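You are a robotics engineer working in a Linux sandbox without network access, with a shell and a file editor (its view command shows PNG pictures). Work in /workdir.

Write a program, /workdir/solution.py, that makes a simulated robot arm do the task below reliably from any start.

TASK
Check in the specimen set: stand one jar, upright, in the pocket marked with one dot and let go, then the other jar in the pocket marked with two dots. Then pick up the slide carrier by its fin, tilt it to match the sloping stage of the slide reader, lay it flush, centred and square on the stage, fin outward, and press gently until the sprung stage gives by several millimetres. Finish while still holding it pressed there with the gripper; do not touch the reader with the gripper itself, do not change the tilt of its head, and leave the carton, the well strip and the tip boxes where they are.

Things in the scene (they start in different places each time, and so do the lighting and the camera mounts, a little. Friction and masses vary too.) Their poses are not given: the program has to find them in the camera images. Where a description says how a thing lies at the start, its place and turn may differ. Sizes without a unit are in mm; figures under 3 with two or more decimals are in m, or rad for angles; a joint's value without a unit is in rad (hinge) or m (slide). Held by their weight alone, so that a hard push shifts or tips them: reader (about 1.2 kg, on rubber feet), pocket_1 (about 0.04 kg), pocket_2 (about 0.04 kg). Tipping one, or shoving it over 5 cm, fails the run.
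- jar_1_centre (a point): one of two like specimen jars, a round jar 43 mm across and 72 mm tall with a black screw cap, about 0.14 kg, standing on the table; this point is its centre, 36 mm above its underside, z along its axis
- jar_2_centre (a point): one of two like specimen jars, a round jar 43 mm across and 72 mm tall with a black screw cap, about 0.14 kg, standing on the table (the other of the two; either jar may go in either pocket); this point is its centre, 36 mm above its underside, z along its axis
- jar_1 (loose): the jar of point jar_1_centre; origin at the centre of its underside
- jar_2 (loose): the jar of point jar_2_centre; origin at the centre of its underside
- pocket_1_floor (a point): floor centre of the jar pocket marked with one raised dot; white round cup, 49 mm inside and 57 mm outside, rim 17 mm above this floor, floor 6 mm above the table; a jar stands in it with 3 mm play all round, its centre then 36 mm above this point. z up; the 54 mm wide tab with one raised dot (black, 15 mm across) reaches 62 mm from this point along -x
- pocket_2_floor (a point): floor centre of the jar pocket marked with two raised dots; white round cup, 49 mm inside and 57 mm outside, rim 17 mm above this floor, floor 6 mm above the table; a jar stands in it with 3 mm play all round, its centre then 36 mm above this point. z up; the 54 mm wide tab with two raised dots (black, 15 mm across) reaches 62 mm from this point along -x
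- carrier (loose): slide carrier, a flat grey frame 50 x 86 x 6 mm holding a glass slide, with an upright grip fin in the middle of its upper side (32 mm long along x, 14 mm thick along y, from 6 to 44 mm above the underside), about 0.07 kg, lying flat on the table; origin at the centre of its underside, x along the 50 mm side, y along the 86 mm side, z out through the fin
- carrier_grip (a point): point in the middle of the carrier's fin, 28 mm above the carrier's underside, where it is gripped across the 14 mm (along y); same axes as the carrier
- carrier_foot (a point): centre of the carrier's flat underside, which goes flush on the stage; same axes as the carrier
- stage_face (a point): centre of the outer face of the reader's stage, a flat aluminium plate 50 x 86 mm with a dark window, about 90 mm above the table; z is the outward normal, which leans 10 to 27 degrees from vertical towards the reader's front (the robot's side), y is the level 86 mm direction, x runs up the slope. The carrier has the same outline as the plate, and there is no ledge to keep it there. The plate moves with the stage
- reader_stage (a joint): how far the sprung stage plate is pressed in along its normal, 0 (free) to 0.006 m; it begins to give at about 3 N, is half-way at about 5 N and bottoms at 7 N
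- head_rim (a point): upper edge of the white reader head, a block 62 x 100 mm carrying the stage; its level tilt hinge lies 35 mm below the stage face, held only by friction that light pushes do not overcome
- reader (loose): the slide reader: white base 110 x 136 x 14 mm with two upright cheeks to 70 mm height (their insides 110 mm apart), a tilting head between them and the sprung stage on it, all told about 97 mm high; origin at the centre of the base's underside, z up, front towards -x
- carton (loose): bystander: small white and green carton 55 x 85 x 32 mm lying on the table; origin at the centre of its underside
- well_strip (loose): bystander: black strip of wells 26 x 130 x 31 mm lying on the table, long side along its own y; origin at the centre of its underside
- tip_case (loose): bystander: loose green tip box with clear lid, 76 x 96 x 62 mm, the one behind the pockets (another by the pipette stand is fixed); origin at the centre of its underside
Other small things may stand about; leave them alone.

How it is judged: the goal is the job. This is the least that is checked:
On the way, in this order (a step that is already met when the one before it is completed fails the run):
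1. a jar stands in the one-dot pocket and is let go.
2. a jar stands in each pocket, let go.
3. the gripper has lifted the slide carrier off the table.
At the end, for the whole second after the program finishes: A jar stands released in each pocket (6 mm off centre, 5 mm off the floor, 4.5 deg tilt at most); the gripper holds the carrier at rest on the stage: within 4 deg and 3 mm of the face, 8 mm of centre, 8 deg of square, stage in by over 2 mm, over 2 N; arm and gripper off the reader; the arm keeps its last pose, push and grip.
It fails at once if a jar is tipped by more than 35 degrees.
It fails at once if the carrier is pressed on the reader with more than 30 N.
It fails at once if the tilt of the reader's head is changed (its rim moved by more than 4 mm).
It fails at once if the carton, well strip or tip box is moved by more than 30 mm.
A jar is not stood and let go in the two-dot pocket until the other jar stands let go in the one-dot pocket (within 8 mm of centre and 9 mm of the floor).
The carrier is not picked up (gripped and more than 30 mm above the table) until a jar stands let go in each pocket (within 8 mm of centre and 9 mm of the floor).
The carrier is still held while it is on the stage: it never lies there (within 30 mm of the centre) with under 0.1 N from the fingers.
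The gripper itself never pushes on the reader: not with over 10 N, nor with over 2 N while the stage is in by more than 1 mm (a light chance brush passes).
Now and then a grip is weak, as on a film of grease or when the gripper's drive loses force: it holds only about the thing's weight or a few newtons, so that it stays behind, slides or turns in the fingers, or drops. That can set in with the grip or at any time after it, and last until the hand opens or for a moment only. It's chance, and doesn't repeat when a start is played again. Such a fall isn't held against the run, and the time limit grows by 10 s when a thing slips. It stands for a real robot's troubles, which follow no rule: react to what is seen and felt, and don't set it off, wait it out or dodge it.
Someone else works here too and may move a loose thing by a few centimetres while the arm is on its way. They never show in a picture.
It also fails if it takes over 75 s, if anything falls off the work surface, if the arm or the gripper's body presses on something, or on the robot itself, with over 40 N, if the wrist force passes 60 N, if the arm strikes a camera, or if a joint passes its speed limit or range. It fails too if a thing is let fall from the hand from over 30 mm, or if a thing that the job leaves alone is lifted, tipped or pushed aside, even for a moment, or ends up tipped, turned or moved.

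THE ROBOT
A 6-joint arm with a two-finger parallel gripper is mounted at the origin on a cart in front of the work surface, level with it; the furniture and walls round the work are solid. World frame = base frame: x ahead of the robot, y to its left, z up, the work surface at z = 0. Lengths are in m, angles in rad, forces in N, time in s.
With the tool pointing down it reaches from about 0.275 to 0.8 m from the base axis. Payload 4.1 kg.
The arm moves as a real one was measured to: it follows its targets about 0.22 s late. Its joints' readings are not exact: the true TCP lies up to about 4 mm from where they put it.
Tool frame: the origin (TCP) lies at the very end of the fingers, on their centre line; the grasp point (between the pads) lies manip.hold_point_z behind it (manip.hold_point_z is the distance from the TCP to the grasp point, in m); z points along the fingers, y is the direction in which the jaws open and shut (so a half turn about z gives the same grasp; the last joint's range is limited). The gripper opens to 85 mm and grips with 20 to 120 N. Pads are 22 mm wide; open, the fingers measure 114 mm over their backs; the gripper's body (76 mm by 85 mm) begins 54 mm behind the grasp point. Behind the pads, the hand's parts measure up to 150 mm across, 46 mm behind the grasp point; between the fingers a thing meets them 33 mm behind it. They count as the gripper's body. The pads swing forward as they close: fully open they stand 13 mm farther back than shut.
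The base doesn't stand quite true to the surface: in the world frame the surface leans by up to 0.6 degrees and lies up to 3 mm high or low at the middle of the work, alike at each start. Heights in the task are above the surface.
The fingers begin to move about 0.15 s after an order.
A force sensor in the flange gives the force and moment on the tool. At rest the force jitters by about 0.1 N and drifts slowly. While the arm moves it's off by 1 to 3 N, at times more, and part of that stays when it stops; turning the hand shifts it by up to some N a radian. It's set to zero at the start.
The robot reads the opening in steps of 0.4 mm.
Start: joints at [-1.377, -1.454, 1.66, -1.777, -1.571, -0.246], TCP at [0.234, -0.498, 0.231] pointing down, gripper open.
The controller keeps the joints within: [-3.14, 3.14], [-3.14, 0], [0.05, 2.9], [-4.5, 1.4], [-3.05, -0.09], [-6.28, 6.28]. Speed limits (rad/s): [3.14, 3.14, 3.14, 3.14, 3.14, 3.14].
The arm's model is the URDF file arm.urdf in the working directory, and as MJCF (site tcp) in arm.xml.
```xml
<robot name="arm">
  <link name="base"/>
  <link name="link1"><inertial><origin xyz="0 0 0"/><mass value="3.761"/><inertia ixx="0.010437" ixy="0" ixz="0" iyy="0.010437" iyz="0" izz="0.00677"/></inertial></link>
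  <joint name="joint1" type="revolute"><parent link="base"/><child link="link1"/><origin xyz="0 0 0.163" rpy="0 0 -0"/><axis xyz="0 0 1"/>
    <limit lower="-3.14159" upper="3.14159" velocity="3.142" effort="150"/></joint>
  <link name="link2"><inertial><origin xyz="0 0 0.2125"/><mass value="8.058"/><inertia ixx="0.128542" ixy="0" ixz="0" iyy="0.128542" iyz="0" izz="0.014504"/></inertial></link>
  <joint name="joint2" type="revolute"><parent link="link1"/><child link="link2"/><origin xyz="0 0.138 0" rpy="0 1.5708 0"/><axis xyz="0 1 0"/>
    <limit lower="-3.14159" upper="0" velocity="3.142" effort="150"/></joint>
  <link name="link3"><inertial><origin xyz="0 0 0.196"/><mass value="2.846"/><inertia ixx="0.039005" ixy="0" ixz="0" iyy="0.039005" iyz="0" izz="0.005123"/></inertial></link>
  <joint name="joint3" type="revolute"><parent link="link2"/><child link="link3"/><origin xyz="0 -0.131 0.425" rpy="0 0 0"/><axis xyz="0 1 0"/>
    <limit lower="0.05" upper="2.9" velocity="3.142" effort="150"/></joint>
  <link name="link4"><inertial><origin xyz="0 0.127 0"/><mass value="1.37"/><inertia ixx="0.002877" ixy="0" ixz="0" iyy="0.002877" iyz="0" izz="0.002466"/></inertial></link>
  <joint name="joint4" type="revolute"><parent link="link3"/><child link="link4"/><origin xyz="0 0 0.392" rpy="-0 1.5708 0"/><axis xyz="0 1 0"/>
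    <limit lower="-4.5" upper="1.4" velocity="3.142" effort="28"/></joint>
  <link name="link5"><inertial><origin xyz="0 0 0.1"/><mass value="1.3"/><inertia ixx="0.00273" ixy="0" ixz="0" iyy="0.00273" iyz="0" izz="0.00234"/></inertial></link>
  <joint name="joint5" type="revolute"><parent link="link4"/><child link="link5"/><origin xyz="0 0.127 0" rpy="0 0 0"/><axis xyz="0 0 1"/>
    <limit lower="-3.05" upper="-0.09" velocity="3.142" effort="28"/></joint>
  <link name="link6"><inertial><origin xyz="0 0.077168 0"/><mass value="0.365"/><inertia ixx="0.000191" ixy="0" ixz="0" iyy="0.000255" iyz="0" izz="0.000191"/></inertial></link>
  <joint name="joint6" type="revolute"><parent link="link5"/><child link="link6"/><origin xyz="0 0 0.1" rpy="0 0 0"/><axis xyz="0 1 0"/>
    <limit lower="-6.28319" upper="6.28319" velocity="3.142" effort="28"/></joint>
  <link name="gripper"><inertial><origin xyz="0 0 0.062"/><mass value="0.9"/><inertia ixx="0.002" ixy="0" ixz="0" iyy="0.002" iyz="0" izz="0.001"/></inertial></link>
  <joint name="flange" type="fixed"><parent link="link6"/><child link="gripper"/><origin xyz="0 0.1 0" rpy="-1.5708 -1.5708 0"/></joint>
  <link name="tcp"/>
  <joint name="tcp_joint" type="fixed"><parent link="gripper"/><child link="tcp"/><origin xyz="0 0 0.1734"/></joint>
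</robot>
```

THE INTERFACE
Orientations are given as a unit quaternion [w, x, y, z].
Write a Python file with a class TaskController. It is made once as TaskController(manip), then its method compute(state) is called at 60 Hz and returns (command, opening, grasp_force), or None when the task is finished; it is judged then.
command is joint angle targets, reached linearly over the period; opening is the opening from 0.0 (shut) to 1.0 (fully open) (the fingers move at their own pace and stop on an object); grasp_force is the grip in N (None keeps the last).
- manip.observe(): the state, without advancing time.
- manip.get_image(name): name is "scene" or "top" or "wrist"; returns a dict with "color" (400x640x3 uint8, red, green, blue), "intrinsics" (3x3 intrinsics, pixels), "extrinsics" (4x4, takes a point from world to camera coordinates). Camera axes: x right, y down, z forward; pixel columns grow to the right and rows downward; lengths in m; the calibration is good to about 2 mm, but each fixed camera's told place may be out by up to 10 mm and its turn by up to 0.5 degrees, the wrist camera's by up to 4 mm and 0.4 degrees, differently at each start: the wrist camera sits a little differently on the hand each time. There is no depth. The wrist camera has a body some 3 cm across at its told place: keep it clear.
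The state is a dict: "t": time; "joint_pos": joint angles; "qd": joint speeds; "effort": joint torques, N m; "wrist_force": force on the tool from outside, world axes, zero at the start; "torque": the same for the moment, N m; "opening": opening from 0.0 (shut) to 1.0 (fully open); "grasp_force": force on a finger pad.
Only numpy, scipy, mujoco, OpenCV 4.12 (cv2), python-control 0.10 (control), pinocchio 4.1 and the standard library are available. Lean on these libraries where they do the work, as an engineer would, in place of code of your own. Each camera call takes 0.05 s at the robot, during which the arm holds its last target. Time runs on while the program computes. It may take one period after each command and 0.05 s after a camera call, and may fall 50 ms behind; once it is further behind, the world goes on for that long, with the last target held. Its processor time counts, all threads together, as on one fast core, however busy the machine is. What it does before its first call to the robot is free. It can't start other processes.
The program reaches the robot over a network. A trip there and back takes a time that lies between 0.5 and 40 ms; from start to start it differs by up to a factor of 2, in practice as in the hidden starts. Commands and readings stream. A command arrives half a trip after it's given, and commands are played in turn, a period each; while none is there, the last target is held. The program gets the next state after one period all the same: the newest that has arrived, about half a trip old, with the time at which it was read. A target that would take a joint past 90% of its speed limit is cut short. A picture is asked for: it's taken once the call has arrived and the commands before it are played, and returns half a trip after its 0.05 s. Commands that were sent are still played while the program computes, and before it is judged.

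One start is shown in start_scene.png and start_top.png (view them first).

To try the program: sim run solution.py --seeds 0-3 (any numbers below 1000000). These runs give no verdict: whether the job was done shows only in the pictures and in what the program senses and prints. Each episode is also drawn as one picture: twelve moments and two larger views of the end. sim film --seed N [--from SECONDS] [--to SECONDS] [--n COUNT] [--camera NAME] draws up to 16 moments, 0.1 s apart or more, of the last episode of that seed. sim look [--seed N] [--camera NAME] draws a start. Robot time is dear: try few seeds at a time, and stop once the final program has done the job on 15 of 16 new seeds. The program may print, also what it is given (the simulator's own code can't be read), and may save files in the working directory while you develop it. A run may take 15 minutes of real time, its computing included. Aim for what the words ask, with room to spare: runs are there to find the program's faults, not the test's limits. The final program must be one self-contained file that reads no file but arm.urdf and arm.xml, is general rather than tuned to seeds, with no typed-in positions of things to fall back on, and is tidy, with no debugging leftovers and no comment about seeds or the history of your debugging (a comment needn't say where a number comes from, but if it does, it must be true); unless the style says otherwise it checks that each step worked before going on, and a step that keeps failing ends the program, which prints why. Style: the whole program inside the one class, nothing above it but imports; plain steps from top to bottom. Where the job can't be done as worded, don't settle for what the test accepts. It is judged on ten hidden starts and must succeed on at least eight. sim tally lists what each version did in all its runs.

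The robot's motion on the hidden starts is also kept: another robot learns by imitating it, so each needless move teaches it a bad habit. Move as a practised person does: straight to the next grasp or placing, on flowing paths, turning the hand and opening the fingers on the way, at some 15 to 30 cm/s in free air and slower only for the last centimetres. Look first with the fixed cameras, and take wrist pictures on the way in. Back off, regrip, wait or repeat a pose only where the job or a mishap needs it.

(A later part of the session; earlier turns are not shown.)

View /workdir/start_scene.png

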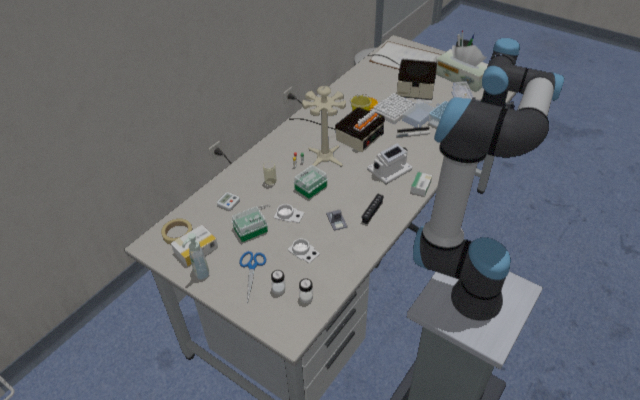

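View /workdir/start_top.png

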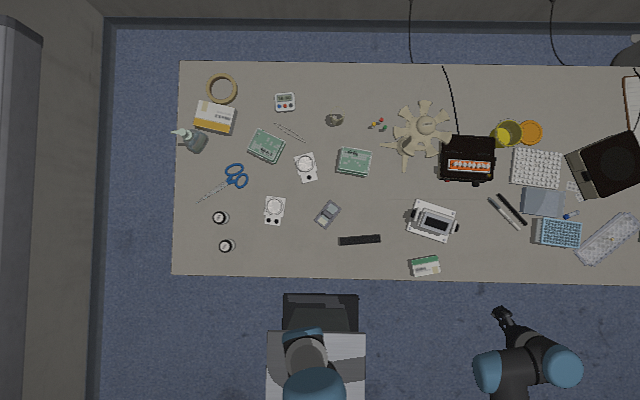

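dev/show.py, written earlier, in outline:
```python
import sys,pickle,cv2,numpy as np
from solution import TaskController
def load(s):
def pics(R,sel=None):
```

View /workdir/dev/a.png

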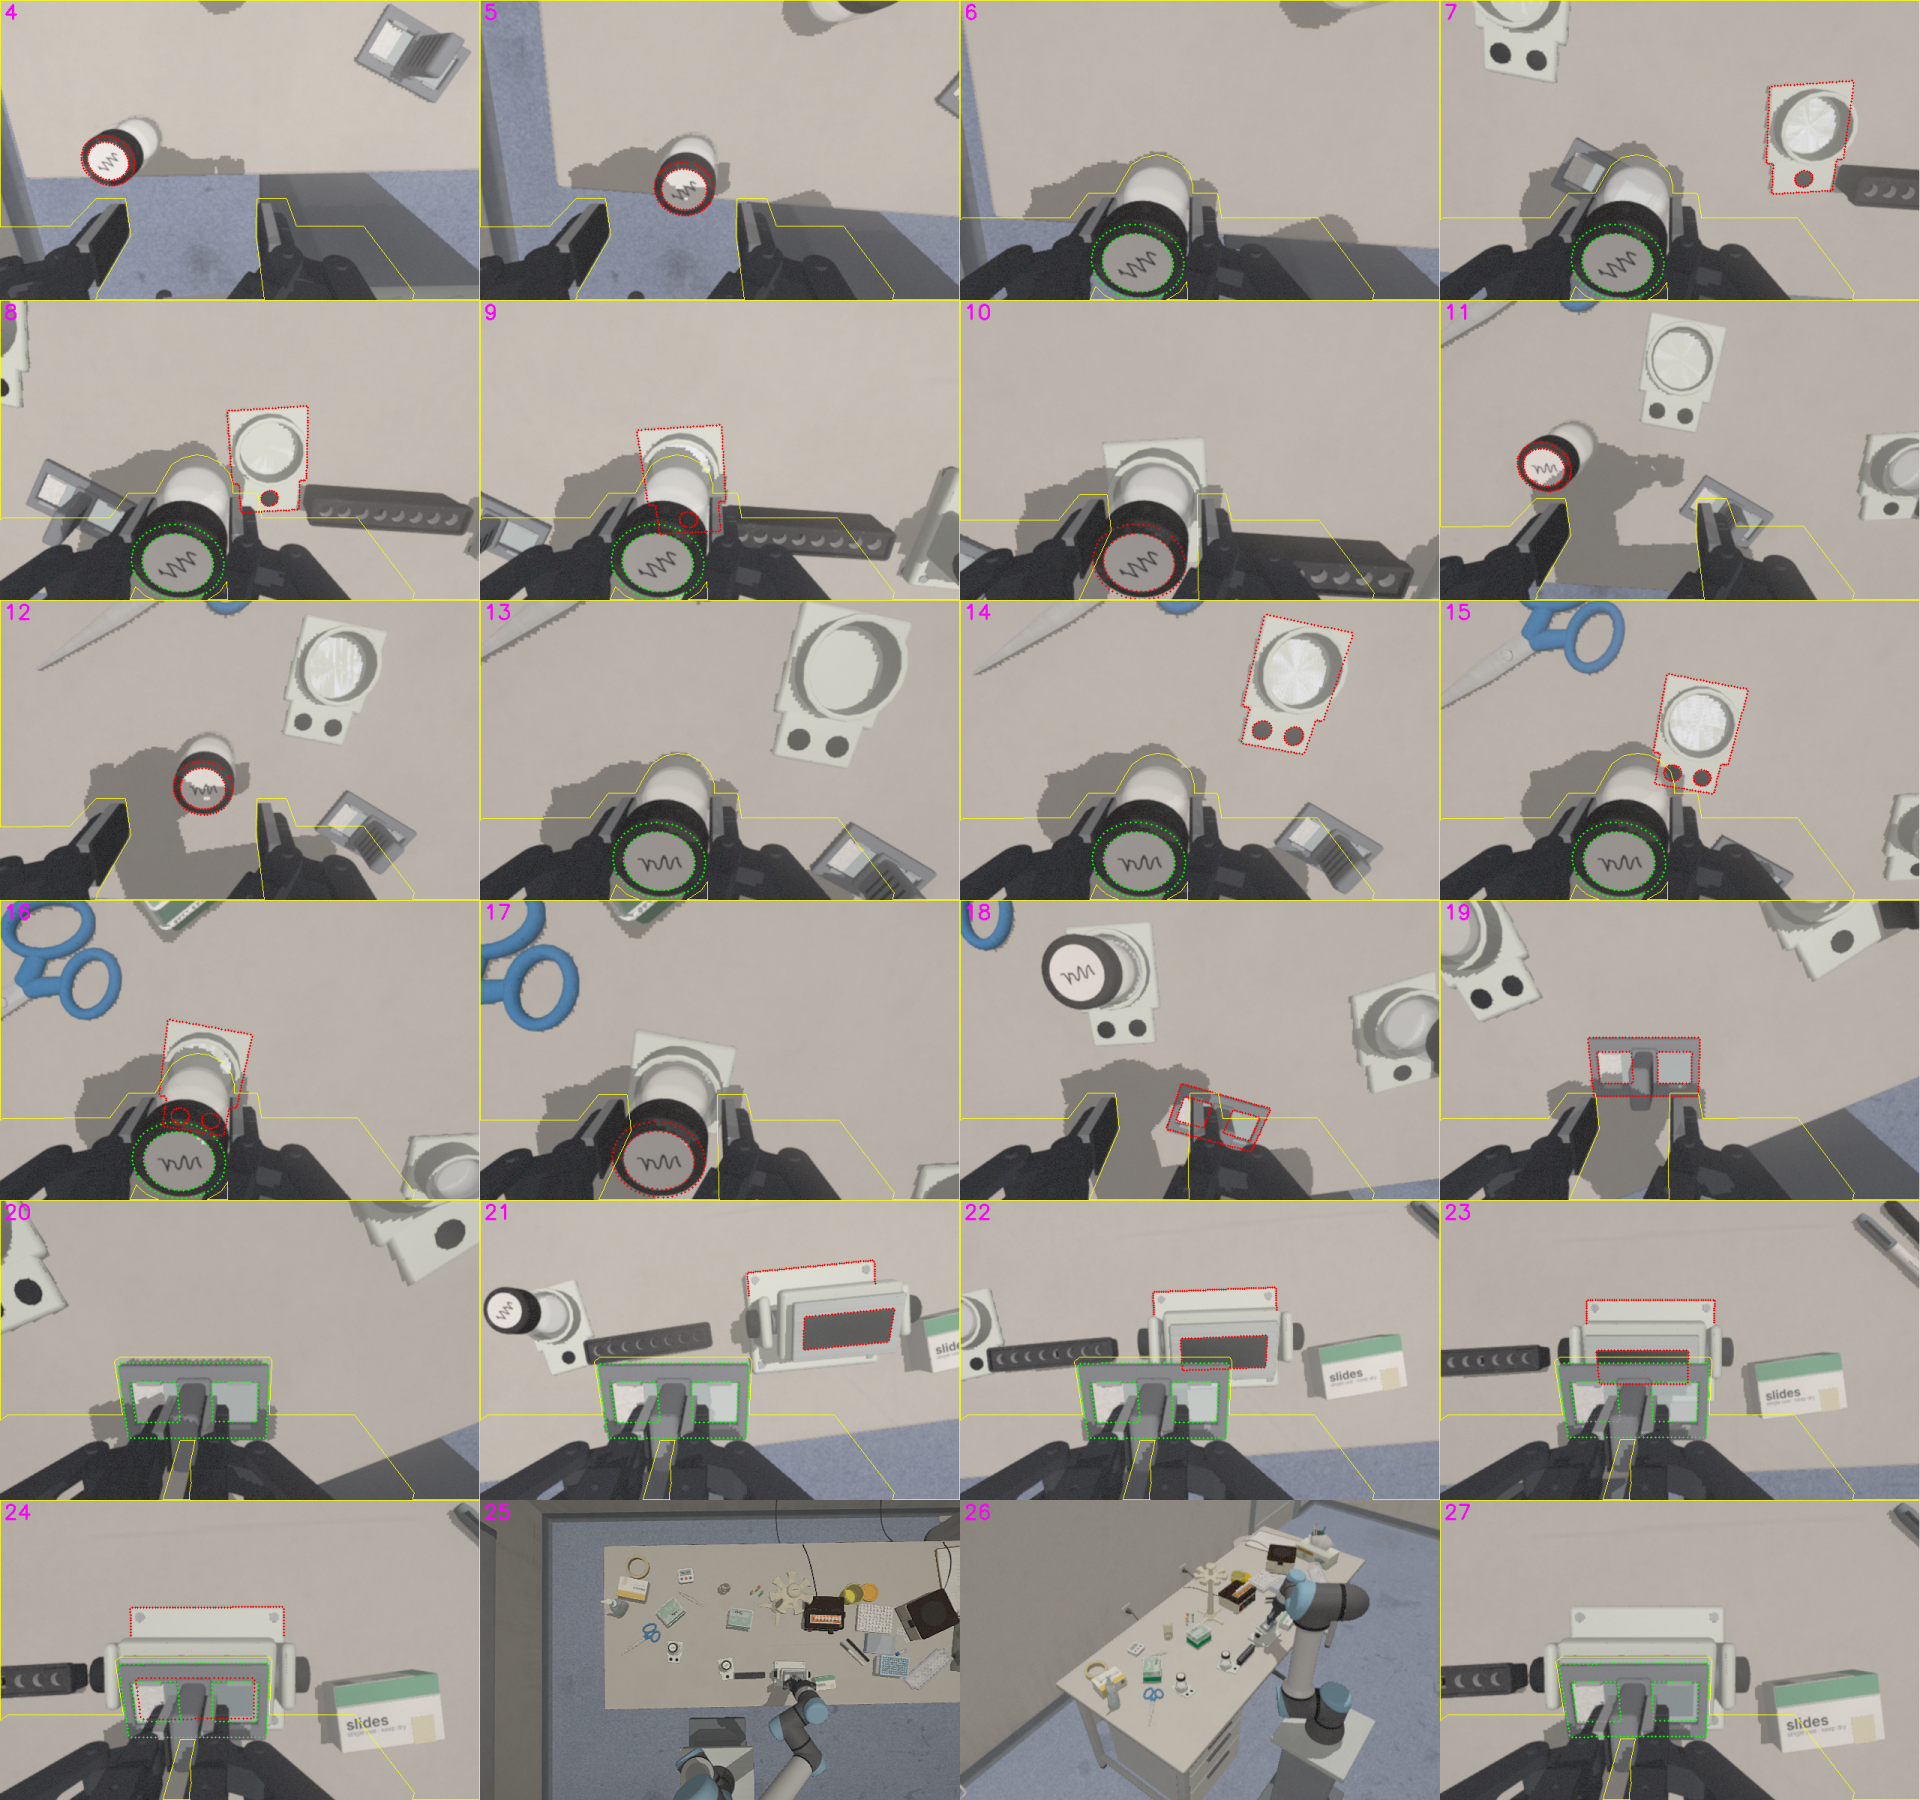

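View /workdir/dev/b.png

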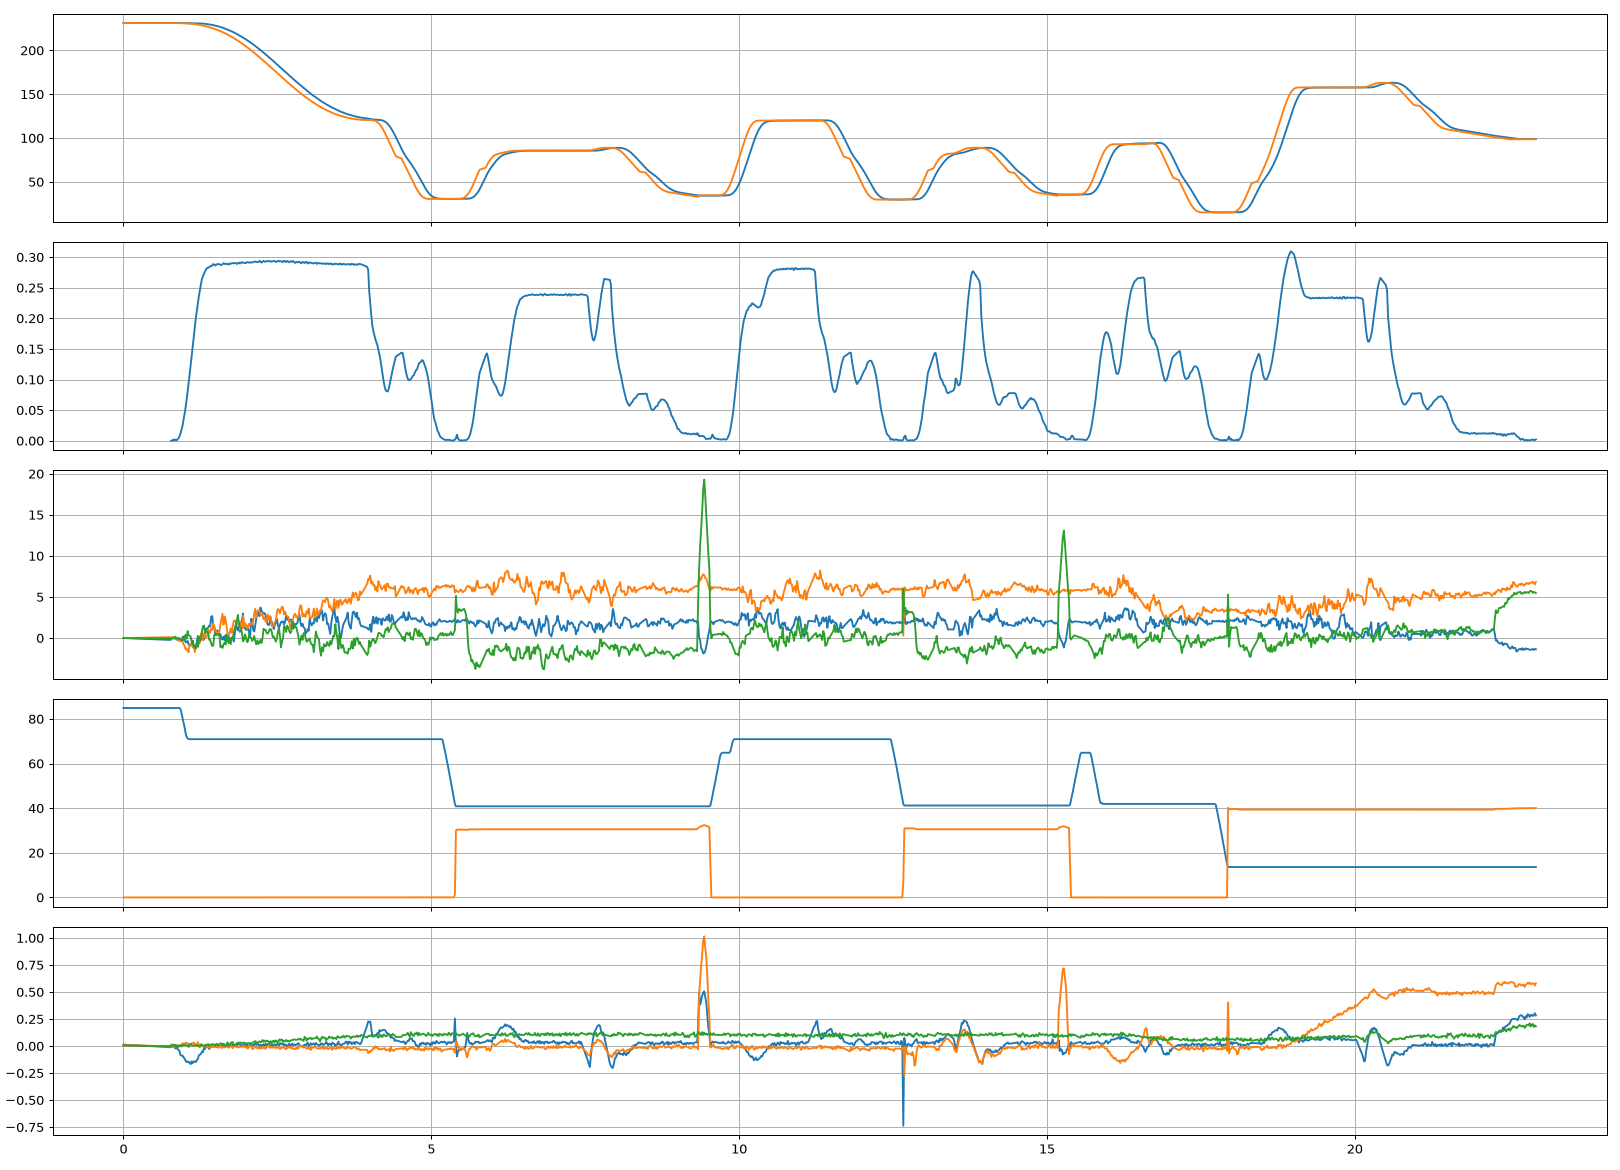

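```bash
cd /workdir; python dev/show.py 2 "[5,6,7,8,10,11,12,13,18]" 4.5 13; cat > dev/t8.py <<'E'
from show import *
o=[]
for s,ks in((2,(6,8,11)),(1,(9,10,16))):
  R=load(s);I={r[1]:r[3]['color'] for r in R if r[0]=='i'}
  for k in ks:
    a=cv2.resize((255*(I[k][150:400,170:370]/255.)**.8).astype(np.uint8),None,fx=3,fy=3,interpolation=cv2.INTER_CUBIC)
    for r in R:
      if r[0] in'lh' and r[1]==k:
        for rad,z in(((.0215,0),(.015,.072),(.0205,.054)) if r[2]=='jar' else ((.0245,.023),(.0285,.023))):
          for u in C.project(r[4]@C.frame(r[3]),np.array([[rad*np.cos(t),rad*np.sin(t),z] for t in np.arange(0,6.28,.15)])):
            cv2.circle(a,tuple(np.rint((u-(170,150))*3+1).astype(int).tolist()),1,(255,0,0) if r[2]!='jar' else (0,160,0),-1)
    o.append(a)
cv2.imwrite('dev/c.png',np.vstack([np.hstack(o[:3]),np.hstack(o[3:])])[...,::-1])
E
python dev/t8.py
```

View /workdir/dev/c.png

View /workdir/dev/b.png

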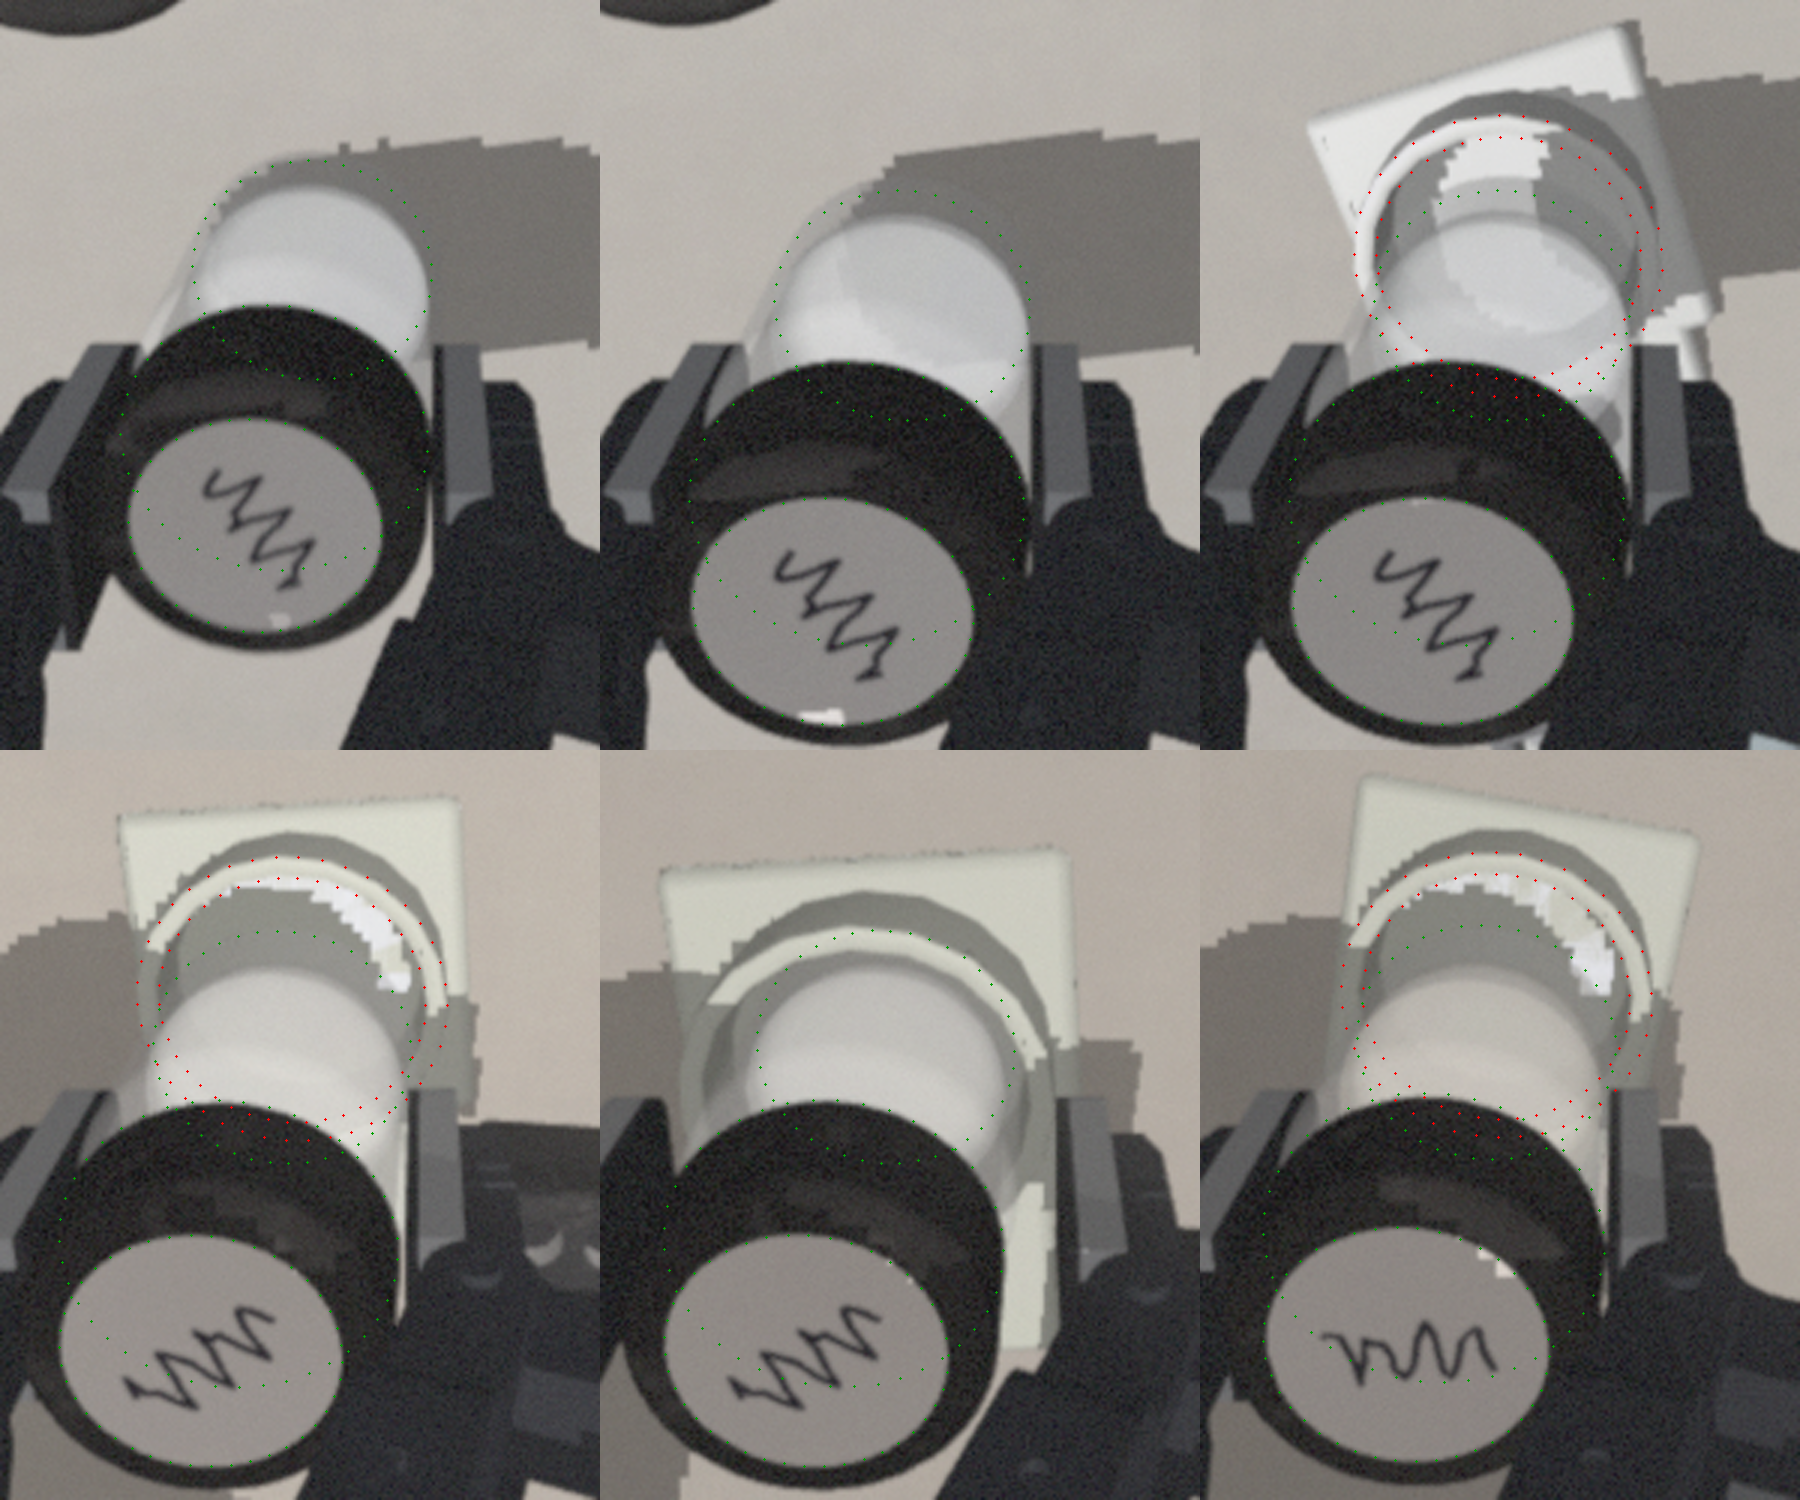

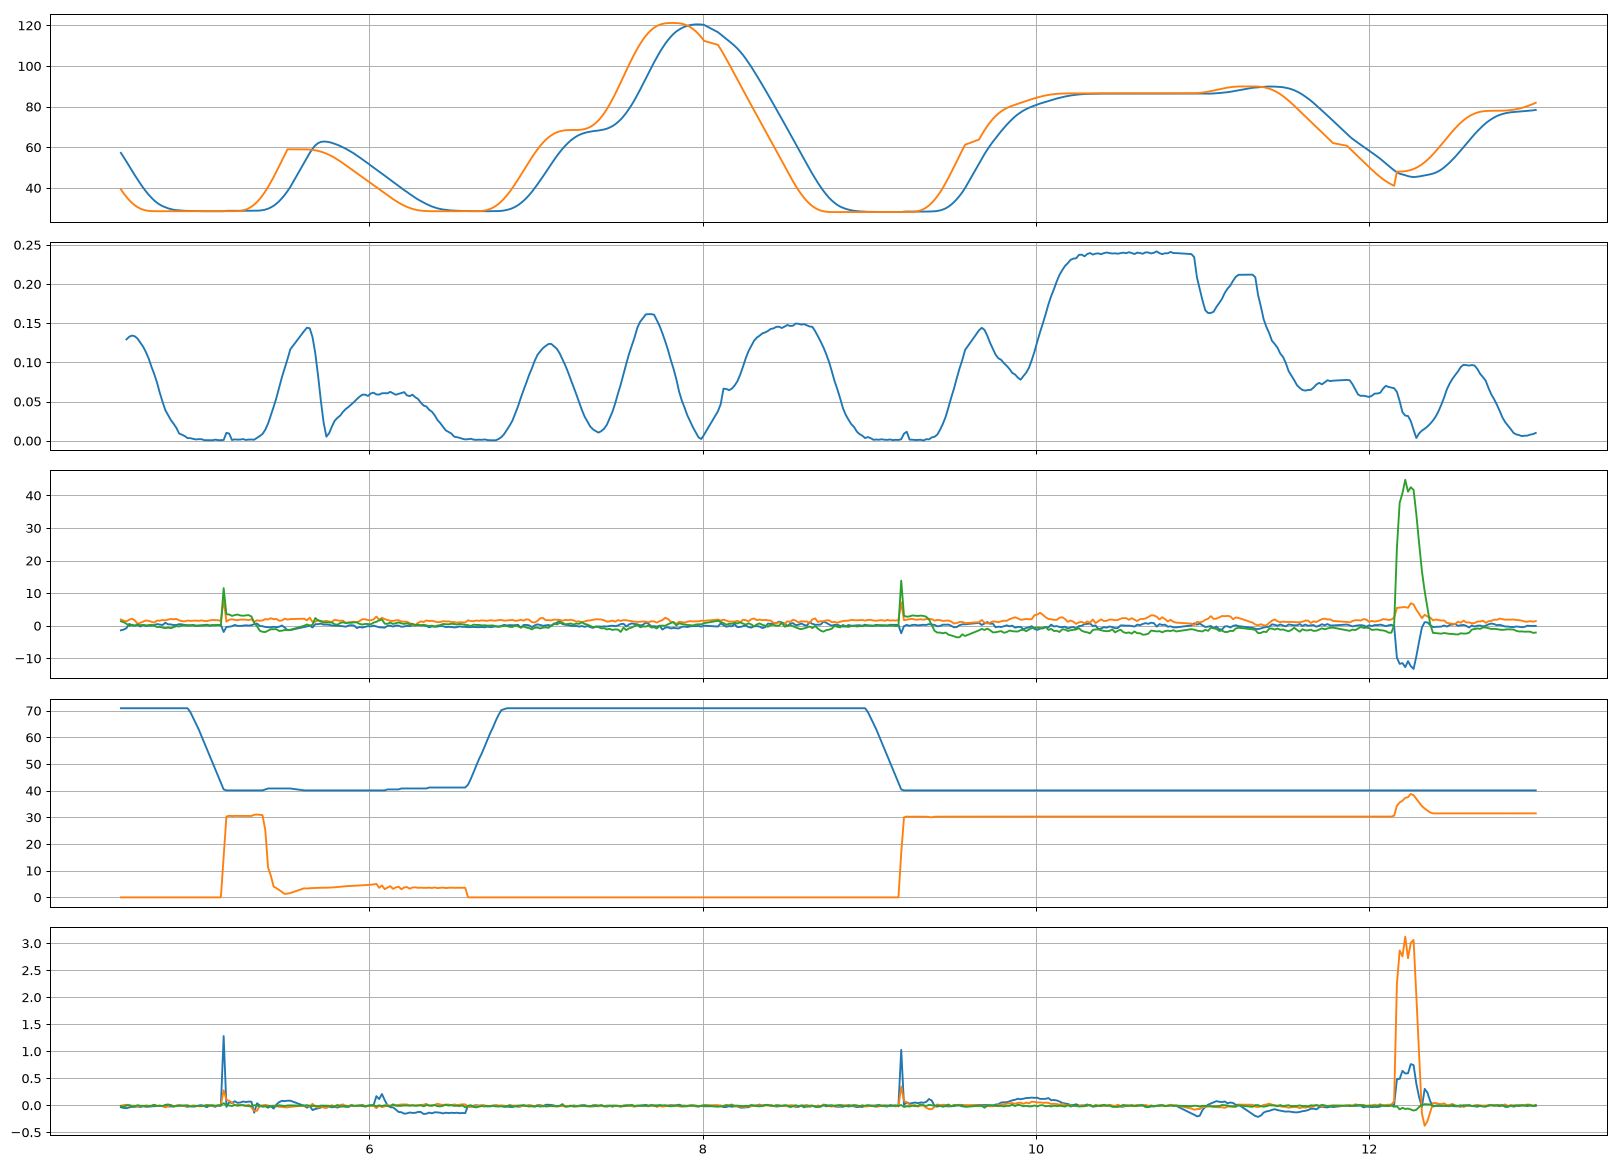

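```bash
cd /workdir; cat > dev/t9.py <<'E'
from show import *
from scipy.ndimage import map_coordinates
for s in map(int,sys.argv[1:]):
  R=load(s);I={r[1]:r for r in R if r[0]=='i'};print('seed',s,np.linalg.inv(I[5][4])[:3,3]*1e3)
  for r in R:
    if r[0] in'lh' and r[2][0] in 'jp' and r[1]<20:
      v=dict(C.view_of(I[r[1]][3]),camera=r[4])
      if r[0]=='l': v['free']=np.unpackbits(r[5]).reshape(400,640).astype(np.float32)
      p,c,a,vi=C.fit(v,r[2],r[3],r[3],np.diag([.01,.01,.01,.01,.1])**2,(4,2,2,2))
      if a>.6 and c[4,4]<.03**2: print(r[0],r[1],r[2],p[:3]*1e3,'tilt %.1f +- %.1f'%(p[4]*57.3,c[4,4]**.5*57.3))
E
python dev/t9.py 0 1 2; sim film --seed 2 --from 8.7 --to 12.6 --n 16 --camera wrist
```

View /workdir/dev/a.png

```text
seed 0 [ 84.1  -18.56 142.64]
l 4 jar [470.03 278.95   1.98] tilt -1.7 +- 1.6
h 7 jar [ -2.51   0.84 -25.66] tilt -1.9 +- 1.0
h 8 jar [ -2.58   0.82 -25.68] tilt -2.0 +- 1.0
l 8 pocket_1 [631.01  48.36   3.54] tilt -0.5 +- 0.8
h 9 jar [ -2.42   0.83 -25.65] tilt -1.9 +- 1.0
h 10 jar [ -2.47   0.85 -25.67] tilt -1.9 +- 1.0
l 11 jar [627.33  47.97   9.64] tilt -1.3 +- 1.0
l 14 jar [490.5  354.44   2.43] tilt -0.5 +- 1.7
l 15 jar [490.93 354.37   2.92] tilt -0.4 +- 1.6
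h 18 jar [  0.23   0.9  -24.64] tilt -0.1 +- 0.9
h 19 jar [  0.13   0.88 -24.67] tilt -0.1 +- 0.9
seed 1 [ 83.5  -22.48 143.22]
h 6 jar [ -1.58   1.19 -25.53] tilt -0.7 +- 1.0
h 7 jar [ -1.73   1.19 -25.57] tilt -0.8 +- 1.0
l 7 pocket_1 [502.29 -47.82   3.85] tilt 0.2 +- 0.8
h 8 jar [ -1.67   1.19 -25.57] tilt -0.7 +- 1.0
l 8 pocket_1 [501.46 -47.1    3.82] tilt -0.2 +- 0.9
h 9 jar [ -1.6    1.2  -25.54] tilt -0.7 +- 1.0
l 10 jar [500.23 -47.41   8.97] tilt -0.7 +- 1.0
h 13 jar [ -1.72   0.5  -25.72] tilt -1.3 +- 1.0
h 14 jar [ -1.82   0.51 -25.71] tilt -1.4 +- 1.0
l 14 pocket_2 [581.   172.97   3.85] tilt -0.8 +- 1.0
h 15 jar [ -1.77   0.48 -25.72] tilt -1.4 +- 1.0
l 15 pocket_2 [579.84 173.42   3.73] tilt -0.5 +- 1.1
h 16 jar [ -1.79   0.5  -25.72] tilt -1.4 +- 1.0
l 17 jar [577.02 174.27   9.84] tilt -1.5 +- 1.0
seed 2 [ 84.8  -19.54 143.11]
h 6 jar [ -0.98   0.44 -39.58] tilt -0.5 +- 1.2
h 8 jar [ -0.13   0.87 -25.47] tilt 0.4 +- 1.0
h 9 jar [ -0.22   0.86 -25.48] tilt 0.3 +- 1.0
l 9 pocket_1 [550.12 -50.9    3.16] tilt -0.4 +- 0.8
h 10 jar [ -0.12   0.86 -25.47] tilt 0.4 +- 1.0
l 10 pocket_1 [549.81 -50.21   3.38] tilt 0.3 +- 0.9
h 11 jar [ -0.16   0.87 -25.51] tilt 0.3 +- 1.0
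h 12 jar [  1.36   0.96 -25.04] tilt 4.2 +- 0.9
picture: /workdir/pics/part_0_2.png
```

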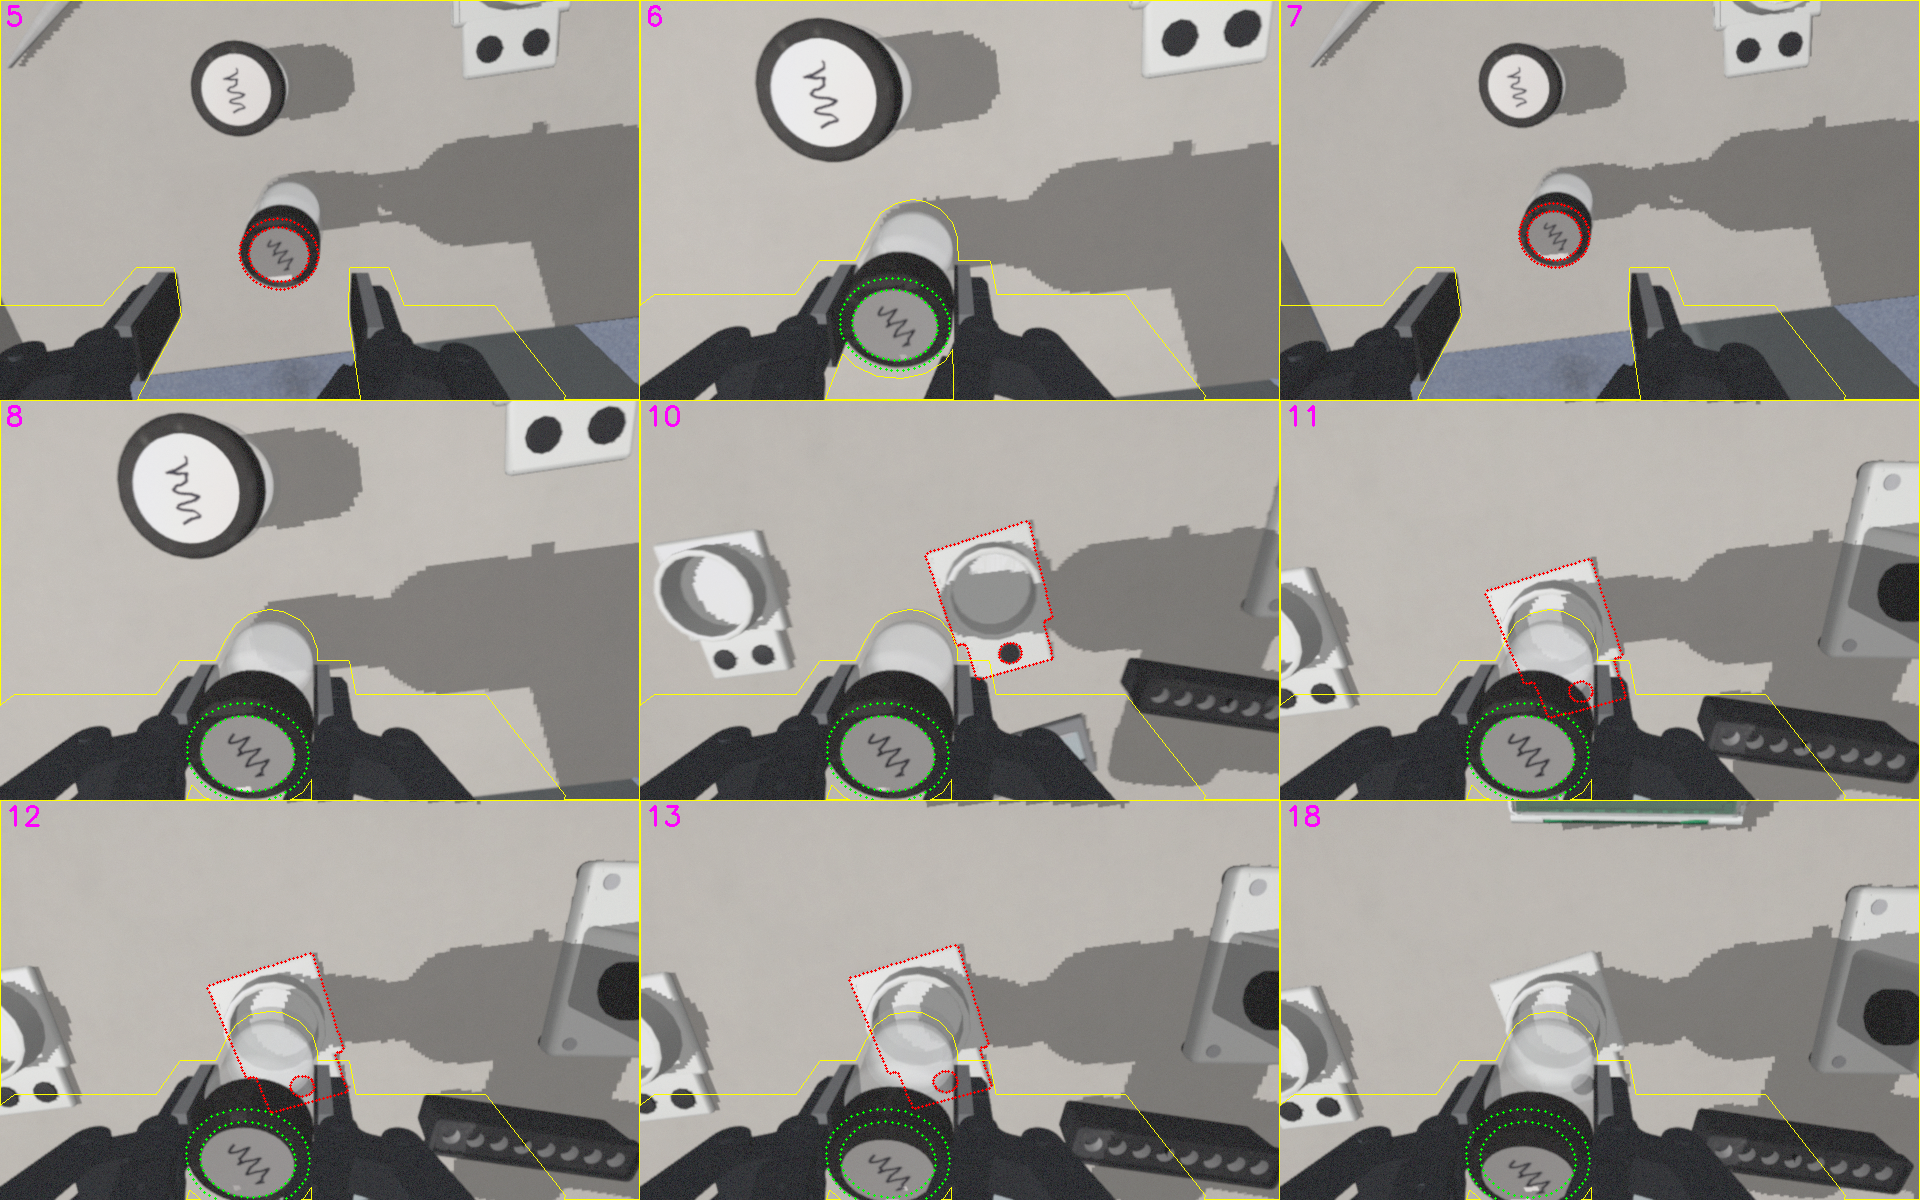

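```bash
cd /workdir; cat > dev/t10.py <<'E'
from show import *
from scipy.optimize import least_squares
from scipy.ndimage import map_coordinates
def arc(r,z,bright,span,c,n=30):
    se=1 if bright else -1
    return [[r*np.cos(a)/1e3,r*np.sin(a)/1e3,z/1e3,-np.sin(a)*se,np.cos(a)*se,0,1,c,0] for a in np.linspace(-span,span,n)-.24]
def edges(v,k,p,W):
    u,n=C.edges_in_picture(k,p,v['camera']);of=np.arange(-W,W+.01,.1);pr=u[:,None]+of[:,None]*n[:,None]
    I=map_coordinates(C.grey(v,'jar'),[pr[...,1],pr[...,0]],order=3);d=I[:,10:]-I[:,:-10];k=d.argmax(1)+5
    return of[k],d.max(1)
C.models['cap']=np.array(arc(20.5,54,False,1.1,.1,9));C.models['core']=np.array(arc(17,5,True,1.1,.015,9));C.models['lab']=np.array(arc(15,72,True,np.pi,.1,13))
for s in map(int,sys.argv[1:]):
  R=load(s);I={r[1]:r for r in R if r[0]=='i'};print('seed',s);prev=None
  for r in R:
    if r[0] in'lh' and r[2]=='jar':
      v=dict(C.view_of(I[r[1]][3]),camera=r[4])
      if C.edges_in_picture('jar',r[3],r[4])[0][:,1].mean()<310: continue
      p=r[3].copy();p[4]=0
      if r[0]=='l':p[3]=C.pose_of(C.hand_frame(I[r[1]][2]['joint_pos']))[3]
      t=C.fit(v,'jar',p,p,np.diag([.01,.01,.01,.001,.1])**2,(4,2,2,2))[0][4]*57.3
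      p=C.fit(v,'jar',p,p,np.diag([.01,.01,.01,.0001,.0001])**2,(4,2,2,2))[0]
      print(r[0],r[1],'t %.1f'%t,p[:3]*1e3 if r[0]=='h' else'','cap',edges(v,'cap',p,5)[0][::2],'core',edges(v,'core',p,8)[0],'%.0f'%np.median(edges(v,'core',p,8)[1]))
E
python dev/t10.py 0 1 2
```

```text
seed 0
h 7 t -1.9 [  1.13   0.56 -24.24] cap [-1.  -1.5 -1.7 -1.7 -1. ] core [-1.5  1.6  1.7  4.3  2.6  2.6  3.8  2.4 -0.4] 13
h 8 t -2.0 [  1.1    0.53 -24.34] cap [-0.9 -1.7 -1.7 -1.8 -1.3] core [-1.1  1.6  2.   2.4  2.4  2.6  3.5  2.  -0.1] 12
h 9 t -1.9 [  1.08   0.56 -24.38] cap [-1.  -1.7 -1.8 -1.7 -1. ] core [-1.1  1.6  3.   4.5  5.   4.8  3.5  2.7 -0. ] 13
h 10 t -1.9 [  1.13   0.55 -24.26] cap [-0.9 -1.6 -1.8 -1.7 -1. ] core [-0.9  1.6  2.4  4.7  5.   5.   3.7  2.5 -0.2] 13
l 11 t -1.2  cap [-0.5 -0.9 -1.1 -0.9 -0.3] core [-2.3  0.3  2.   3.   3.2  3.1  1.7  0.3 -2. ] 13
l 15 t -0.4  cap [ 0.2 -0.1 -0.2 -0.3  0.1] core [-3.8 -2.8 -2.2 -1.6 -1.8 -1.7 -1.6  0.3 -1.7] 12
h 18 t -0.1 [  0.39   0.88 -24.58] cap [ 0.5  0.2 -0.2 -0.1  0.5] core [-5.  -4.  -3.3 -2.5 -2.5 -2.2 -2.4  1.  -1.4] 10
h 19 t -0.1 [  0.34   0.87 -24.62] cap [ 0.5  0.2 -0.1 -0.2  0.2] core [-2.6 -3.8 -3.3 -2.4 -2.8 -2.4 -2.4  0.6 -1.7] 11
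h 20 t -0.1 [  0.38   0.86 -24.55] cap [ 0.6  0.2 -0.1 -0.1  0.2] core [-2.2  0.2 -3.2 -2.5 -2.4 -2.2 -2.4 -6.1 -1.2] 10
h 21 t -0.2 [  0.41   0.87 -24.53] cap [ 0.6  0.2 -0.1 -0.1  0.5] core [-4.9  0.2 -3.2 -2.5 -2.4 -2.4  2.3  1.1 -1.5] 9
l 22 t -0.2  cap [ 0.7  0.1 -0.  -0.1  0.3] core [-2.6 -0.1  1.7 -2.4  3.6  3.6  2.4  0.9 -7.5] 10
seed 1
h 6 t -0.7 [ -0.32   1.07 -25.09] cap [ 0.2 -0.4 -0.8 -0.7 -0.1] core [-3.4 -1.   0.5  1.6  1.7  1.7  0.8 -0.5 -2.3] 14
h 7 t -0.8 [ -0.33   1.05 -25.08] cap [ 0.1 -0.4 -0.7 -0.7 -0.1] core [-3.5 -1.1  0.8 -1.   2.2  1.2  0.7 -1.3 -2.7] 14
h 8 t -0.7 [ -0.35   1.07 -25.11] cap [ 0.2 -0.4 -0.6 -0.7 -0.2] core [-3.4 -1.2  0.8  1.5  2.2  1.1  0.8 -0.4 -2.2] 15
h 9 t -0.7 [ -0.27   1.07 -25.02] cap [ 0.2 -0.6 -0.7 -0.6 -0.3] core [-3.3 -1.   0.8  1.6  2.2  1.3  1.2 -0.4 -2.1] 15
l 10 t -0.5  cap [ 0.1 -0.4 -0.7 -0.4 -0. ] core [-2.7 -0.7  0.8  1.5  1.5  1.2 -0.3 -0.8 -3. ] 13
h 13 t -1.3 [  0.77   0.29 -24.76] cap [-0.9 -1.1 -1.2 -1.1 -0.5] core [ 1.1  3.8  5.5  1.5  2.   6.2  4.9  2.8 -0.6] 10
h 14 t -1.4 [  0.74   0.29 -24.78] cap [-0.8 -1.1 -1.2 -1.1 -0.3] core [ 1.2  3.8  5.4  6.4  6.5  6.2  4.8 -0.6 -0.2] 10
h 15 t -1.4 [  0.78   0.27 -24.79] cap [-0.8 -1.1 -1.2 -1.2 -0.3] core [ 1.2 -5.   5.6  1.1  1.8  0.4  0.5  2.5 -0.4] 11
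h 16 t -1.4 [  0.82   0.27 -24.71] cap [-0.9 -1.2 -1.1 -1.2 -0.2] core [ 1.1  4.2  5.3  1.5  1.5  6.   0.7  3.  -0.1] 10
l 17 t -1.5  cap [-0.4 -0.9 -1.  -1.2 -0.4] core [ 0.2  3.6  4.9  6.3  6.3  6.   4.9  2.9 -0.1] 10
seed 2
h 6 t -0.5 [ -0.16   0.38 -39.27] cap [ 0.5  0.2 -0.1 -0.2 -0. ] core [-5.1 -3.6 -3.2 -1.1 -0.3 -0.7 -1.2 -1.8 -2.7] 18
h 8 t 0.4 [ -0.79   0.92 -25.73] cap [1.3 0.8 0.5 0.4 0.6] core [-6.7 -4.9 -2.9 -4.9 -1.1 -1.2 -2.1 -2.2 -3.1] 15
h 9 t 0.3 [ -0.74   0.91 -25.68] cap [1.2 0.8 0.4 0.4 0.5] core [-6.3 -4.6 -2.7 -2.  -1.2 -1.4 -1.7 -2.5 -2.7] 15
h 10 t 0.4 [ -0.8    0.92 -25.74] cap [1.2 0.8 0.5 0.4 0.7] core [-6.4 -4.5 -2.9 -1.9 -1.4 -1.3 -2.  -2.3 -2.9] 14
h 11 t 0.3 [ -0.77   0.92 -25.73] cap [1.3 0.7 0.4 0.4 0.6] core [-6.7 -4.8 -2.6 -1.6 -0.8 -1.5 -2.  -2.5 -3.1] 15
h 12 t 2.9 [ -2.4    0.63 -24.66] cap [ 0.1 -1.2 -2.1 -1.3  0.4] core [-7.5 -7.1 -5.7 -5.1 -4.9 -5.3 -5.9 -7.1 -7.3] 14
h 13 t 0.0 [ -0.33   0.01 -23.  ] cap [-4.5  2.3 -3.1 -4.5 -3.4] core [-6.2 -4.3 -6.7 -6.7 -6.8 -2.4 -3.9 -5.2 -6.3] 13
h 14 t -0.8 [  0.12  -0.09 -22.69] cap [-4.5 -2.3  0.4  0.3 -2.7] core [-5.9 -6.3 -6.2 -6.3 -1.4 -2.3 -3.2 -5.  -6.1] 12
h 15 t -0.4 [ -0.44   0.06 -22.94] cap [-4.5  2.3 -2.6 -4.5 -4.5] core [-6.6 -4.5 -6.9 -7.  -2.  -2.5 -4.  -5.3 -6.9] 12
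h 18 t -0.2 [ -0.78   0.27 -22.7 ] cap [-4.5  4.5 -4.4 -2.4 -2.9] core [-7.1 -5.5 -4.3 -7.5 -3.  -3.1 -4.2 -5.9 -7.5] 12
```

```bash
cd /workdir; cat > dev/t11.py <<'E'
import sys;A=sys.argv[1:];sys.argv=sys.argv[:1]
from t10 import *
m=C.models['carrier'];seg=np.r_[0,np.cumsum(np.abs(np.diff(m[:,3:6],axis=0)).sum(1)>0)]
print([tuple(np.round(m[seg==i,:2].mean(0)*1e3).tolist()) for i in range(12)])
np.set_printoptions(precision=1)
for s in map(int,A):
  R=load(s);I={r[1]:r for r in R if r[0]=='i'}
  for r in [r for r in R if r[0] in'lh' and r[2]=='carrier'][:7]:
      v=dict(C.view_of(I[r[1]][3]),camera=r[4]);o,c=edges(v,'carrier',r[3],5)
      print(r[0],r[1],np.array([np.median(o[seg==i]) for i in range(12)]),[int(np.median(c[seg==i])) for i in range(12)])
E
python dev/t11.py 0 1
```

```text
[(-0.0, -43.0), (-25.0, 0.0), (0.0, 43.0), (25.0, -0.0), (0.0, 37.0), (-14.0, 24.0), (-0.0, 10.0), (14.0, 24.0), (0.0, -10.0), (-14.0, -24.0), (-0.0, -37.0), (14.0, -24.0)]
l 23 [ 0.2  0.7  0.  -0.1  0.1 -0.5  0.9  0.3  2.1 -2.7 -0.4 -2.7] [3, 3, 9, 1, 19, 5, 4, 2, 3, 3, 2, 3]
l 24 [ 0.2  1.7  0.   0.2  0.8 -0.1  0.2  3.  -0.  -0.3  0.2  0.1] [10, 10, 21, 29, 33, 26, 36, 23, 32, 15, 20, 11]
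l 25 [ 0.   1.5 -0.1  0.1  1.2 -0.2  2.  -1.4 -0.  -0.1  0.1  0.4] [11, 9, 20, 33, 32, 28, 25, 21, 34, 16, 21, 11]
h 26 [ 0.2  0.4 -0.  -0.1  2.1 -0.7  0.6 -0.2 -3.2 -0.6  0.3 -1.4] [10, 3, 30, 10, 35, 6, 12, 19, 4, 17, 22, 10]
h 27 [ 0.9  2.9 -0.  -0.2  2.2 -1.2  0.8 -0.3 -3.3 -0.5  0.2 -0.4] [11, 4, 22, 27, 43, 8, 15, 19, 7, 17, 42, 19]
h 28 [ 0.8  1.2 -0.   2.4  2.2 -0.8  0.7 -0.3 -2.3 -0.8  0.1 -0.5] [6, 2, 22, 4, 42, 8, 14, 18, 7, 15, 42, 20]
h 29 [ 0.7  1.7  0.   3.2  2.1 -0.4  0.7 -0.1 -2.6 -0.8  0.2 -0.3] [10, 2, 22, 3, 42, 7, 14, 19, 9, 16, 41, 19]
l 18 [ 1.   2.3  0.2  0.1  0.2 -1.1  1.   1.4  1.7 -0.6  0.9  1. ] [19, 3, 25, 31, 38, 24, 16, 14, 13, 28, 35, 17]
l 19 [ 0.1  1.5 -0.1  0.   1.2 -0.2  3.5  2.8  0.  -0.1  0.6 -0.7] [22, 11, 23, 31, 47, 18, 25, 20, 26, 34, 29, 18]
h 20 [ 0.2  2.5 -0.   3.8  2.   1.5  1.3  0.9 -0.3 -0.1  0.5 -0.3] [20, 3, 15, 19, 42, 5, 10, 21, 1, 31, 33, 15]
h 21 [ 0.3  1.6  0.1 -0.1  2.   1.7  1.4  0.8 -2.2  0.2  0.4 -0.5] [26, 3, 30, 34, 52, 4, 9, 17, 1, 35, 43, 14]
h 22 [ 0.2  1.5  0.  -0.1  2.  -0.8  0.   0.7 -1.9  0.2  0.5 -0.3] [25, 2, 26, 5, 49, 2, 10, 14, 1, 34, 41, 14]
h 23 [ 0.3  2.2  0.2  2.8  1.9 -0.1  1.2  0.9 -0.7 -0.2  0.4 -0.2] [25, 3, 25, 2, 47, 3, 8, 13, 1, 32, 39, 13]
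h 24 [ 0.2 -0.2  2.  -0.1  1.2 -1.5  1.2  1.  -0.8 -0.6  0.6 -0.4] [30, 2, 14, 31, 47, 4, 7, 13, 1, 24, 29, 11]
```

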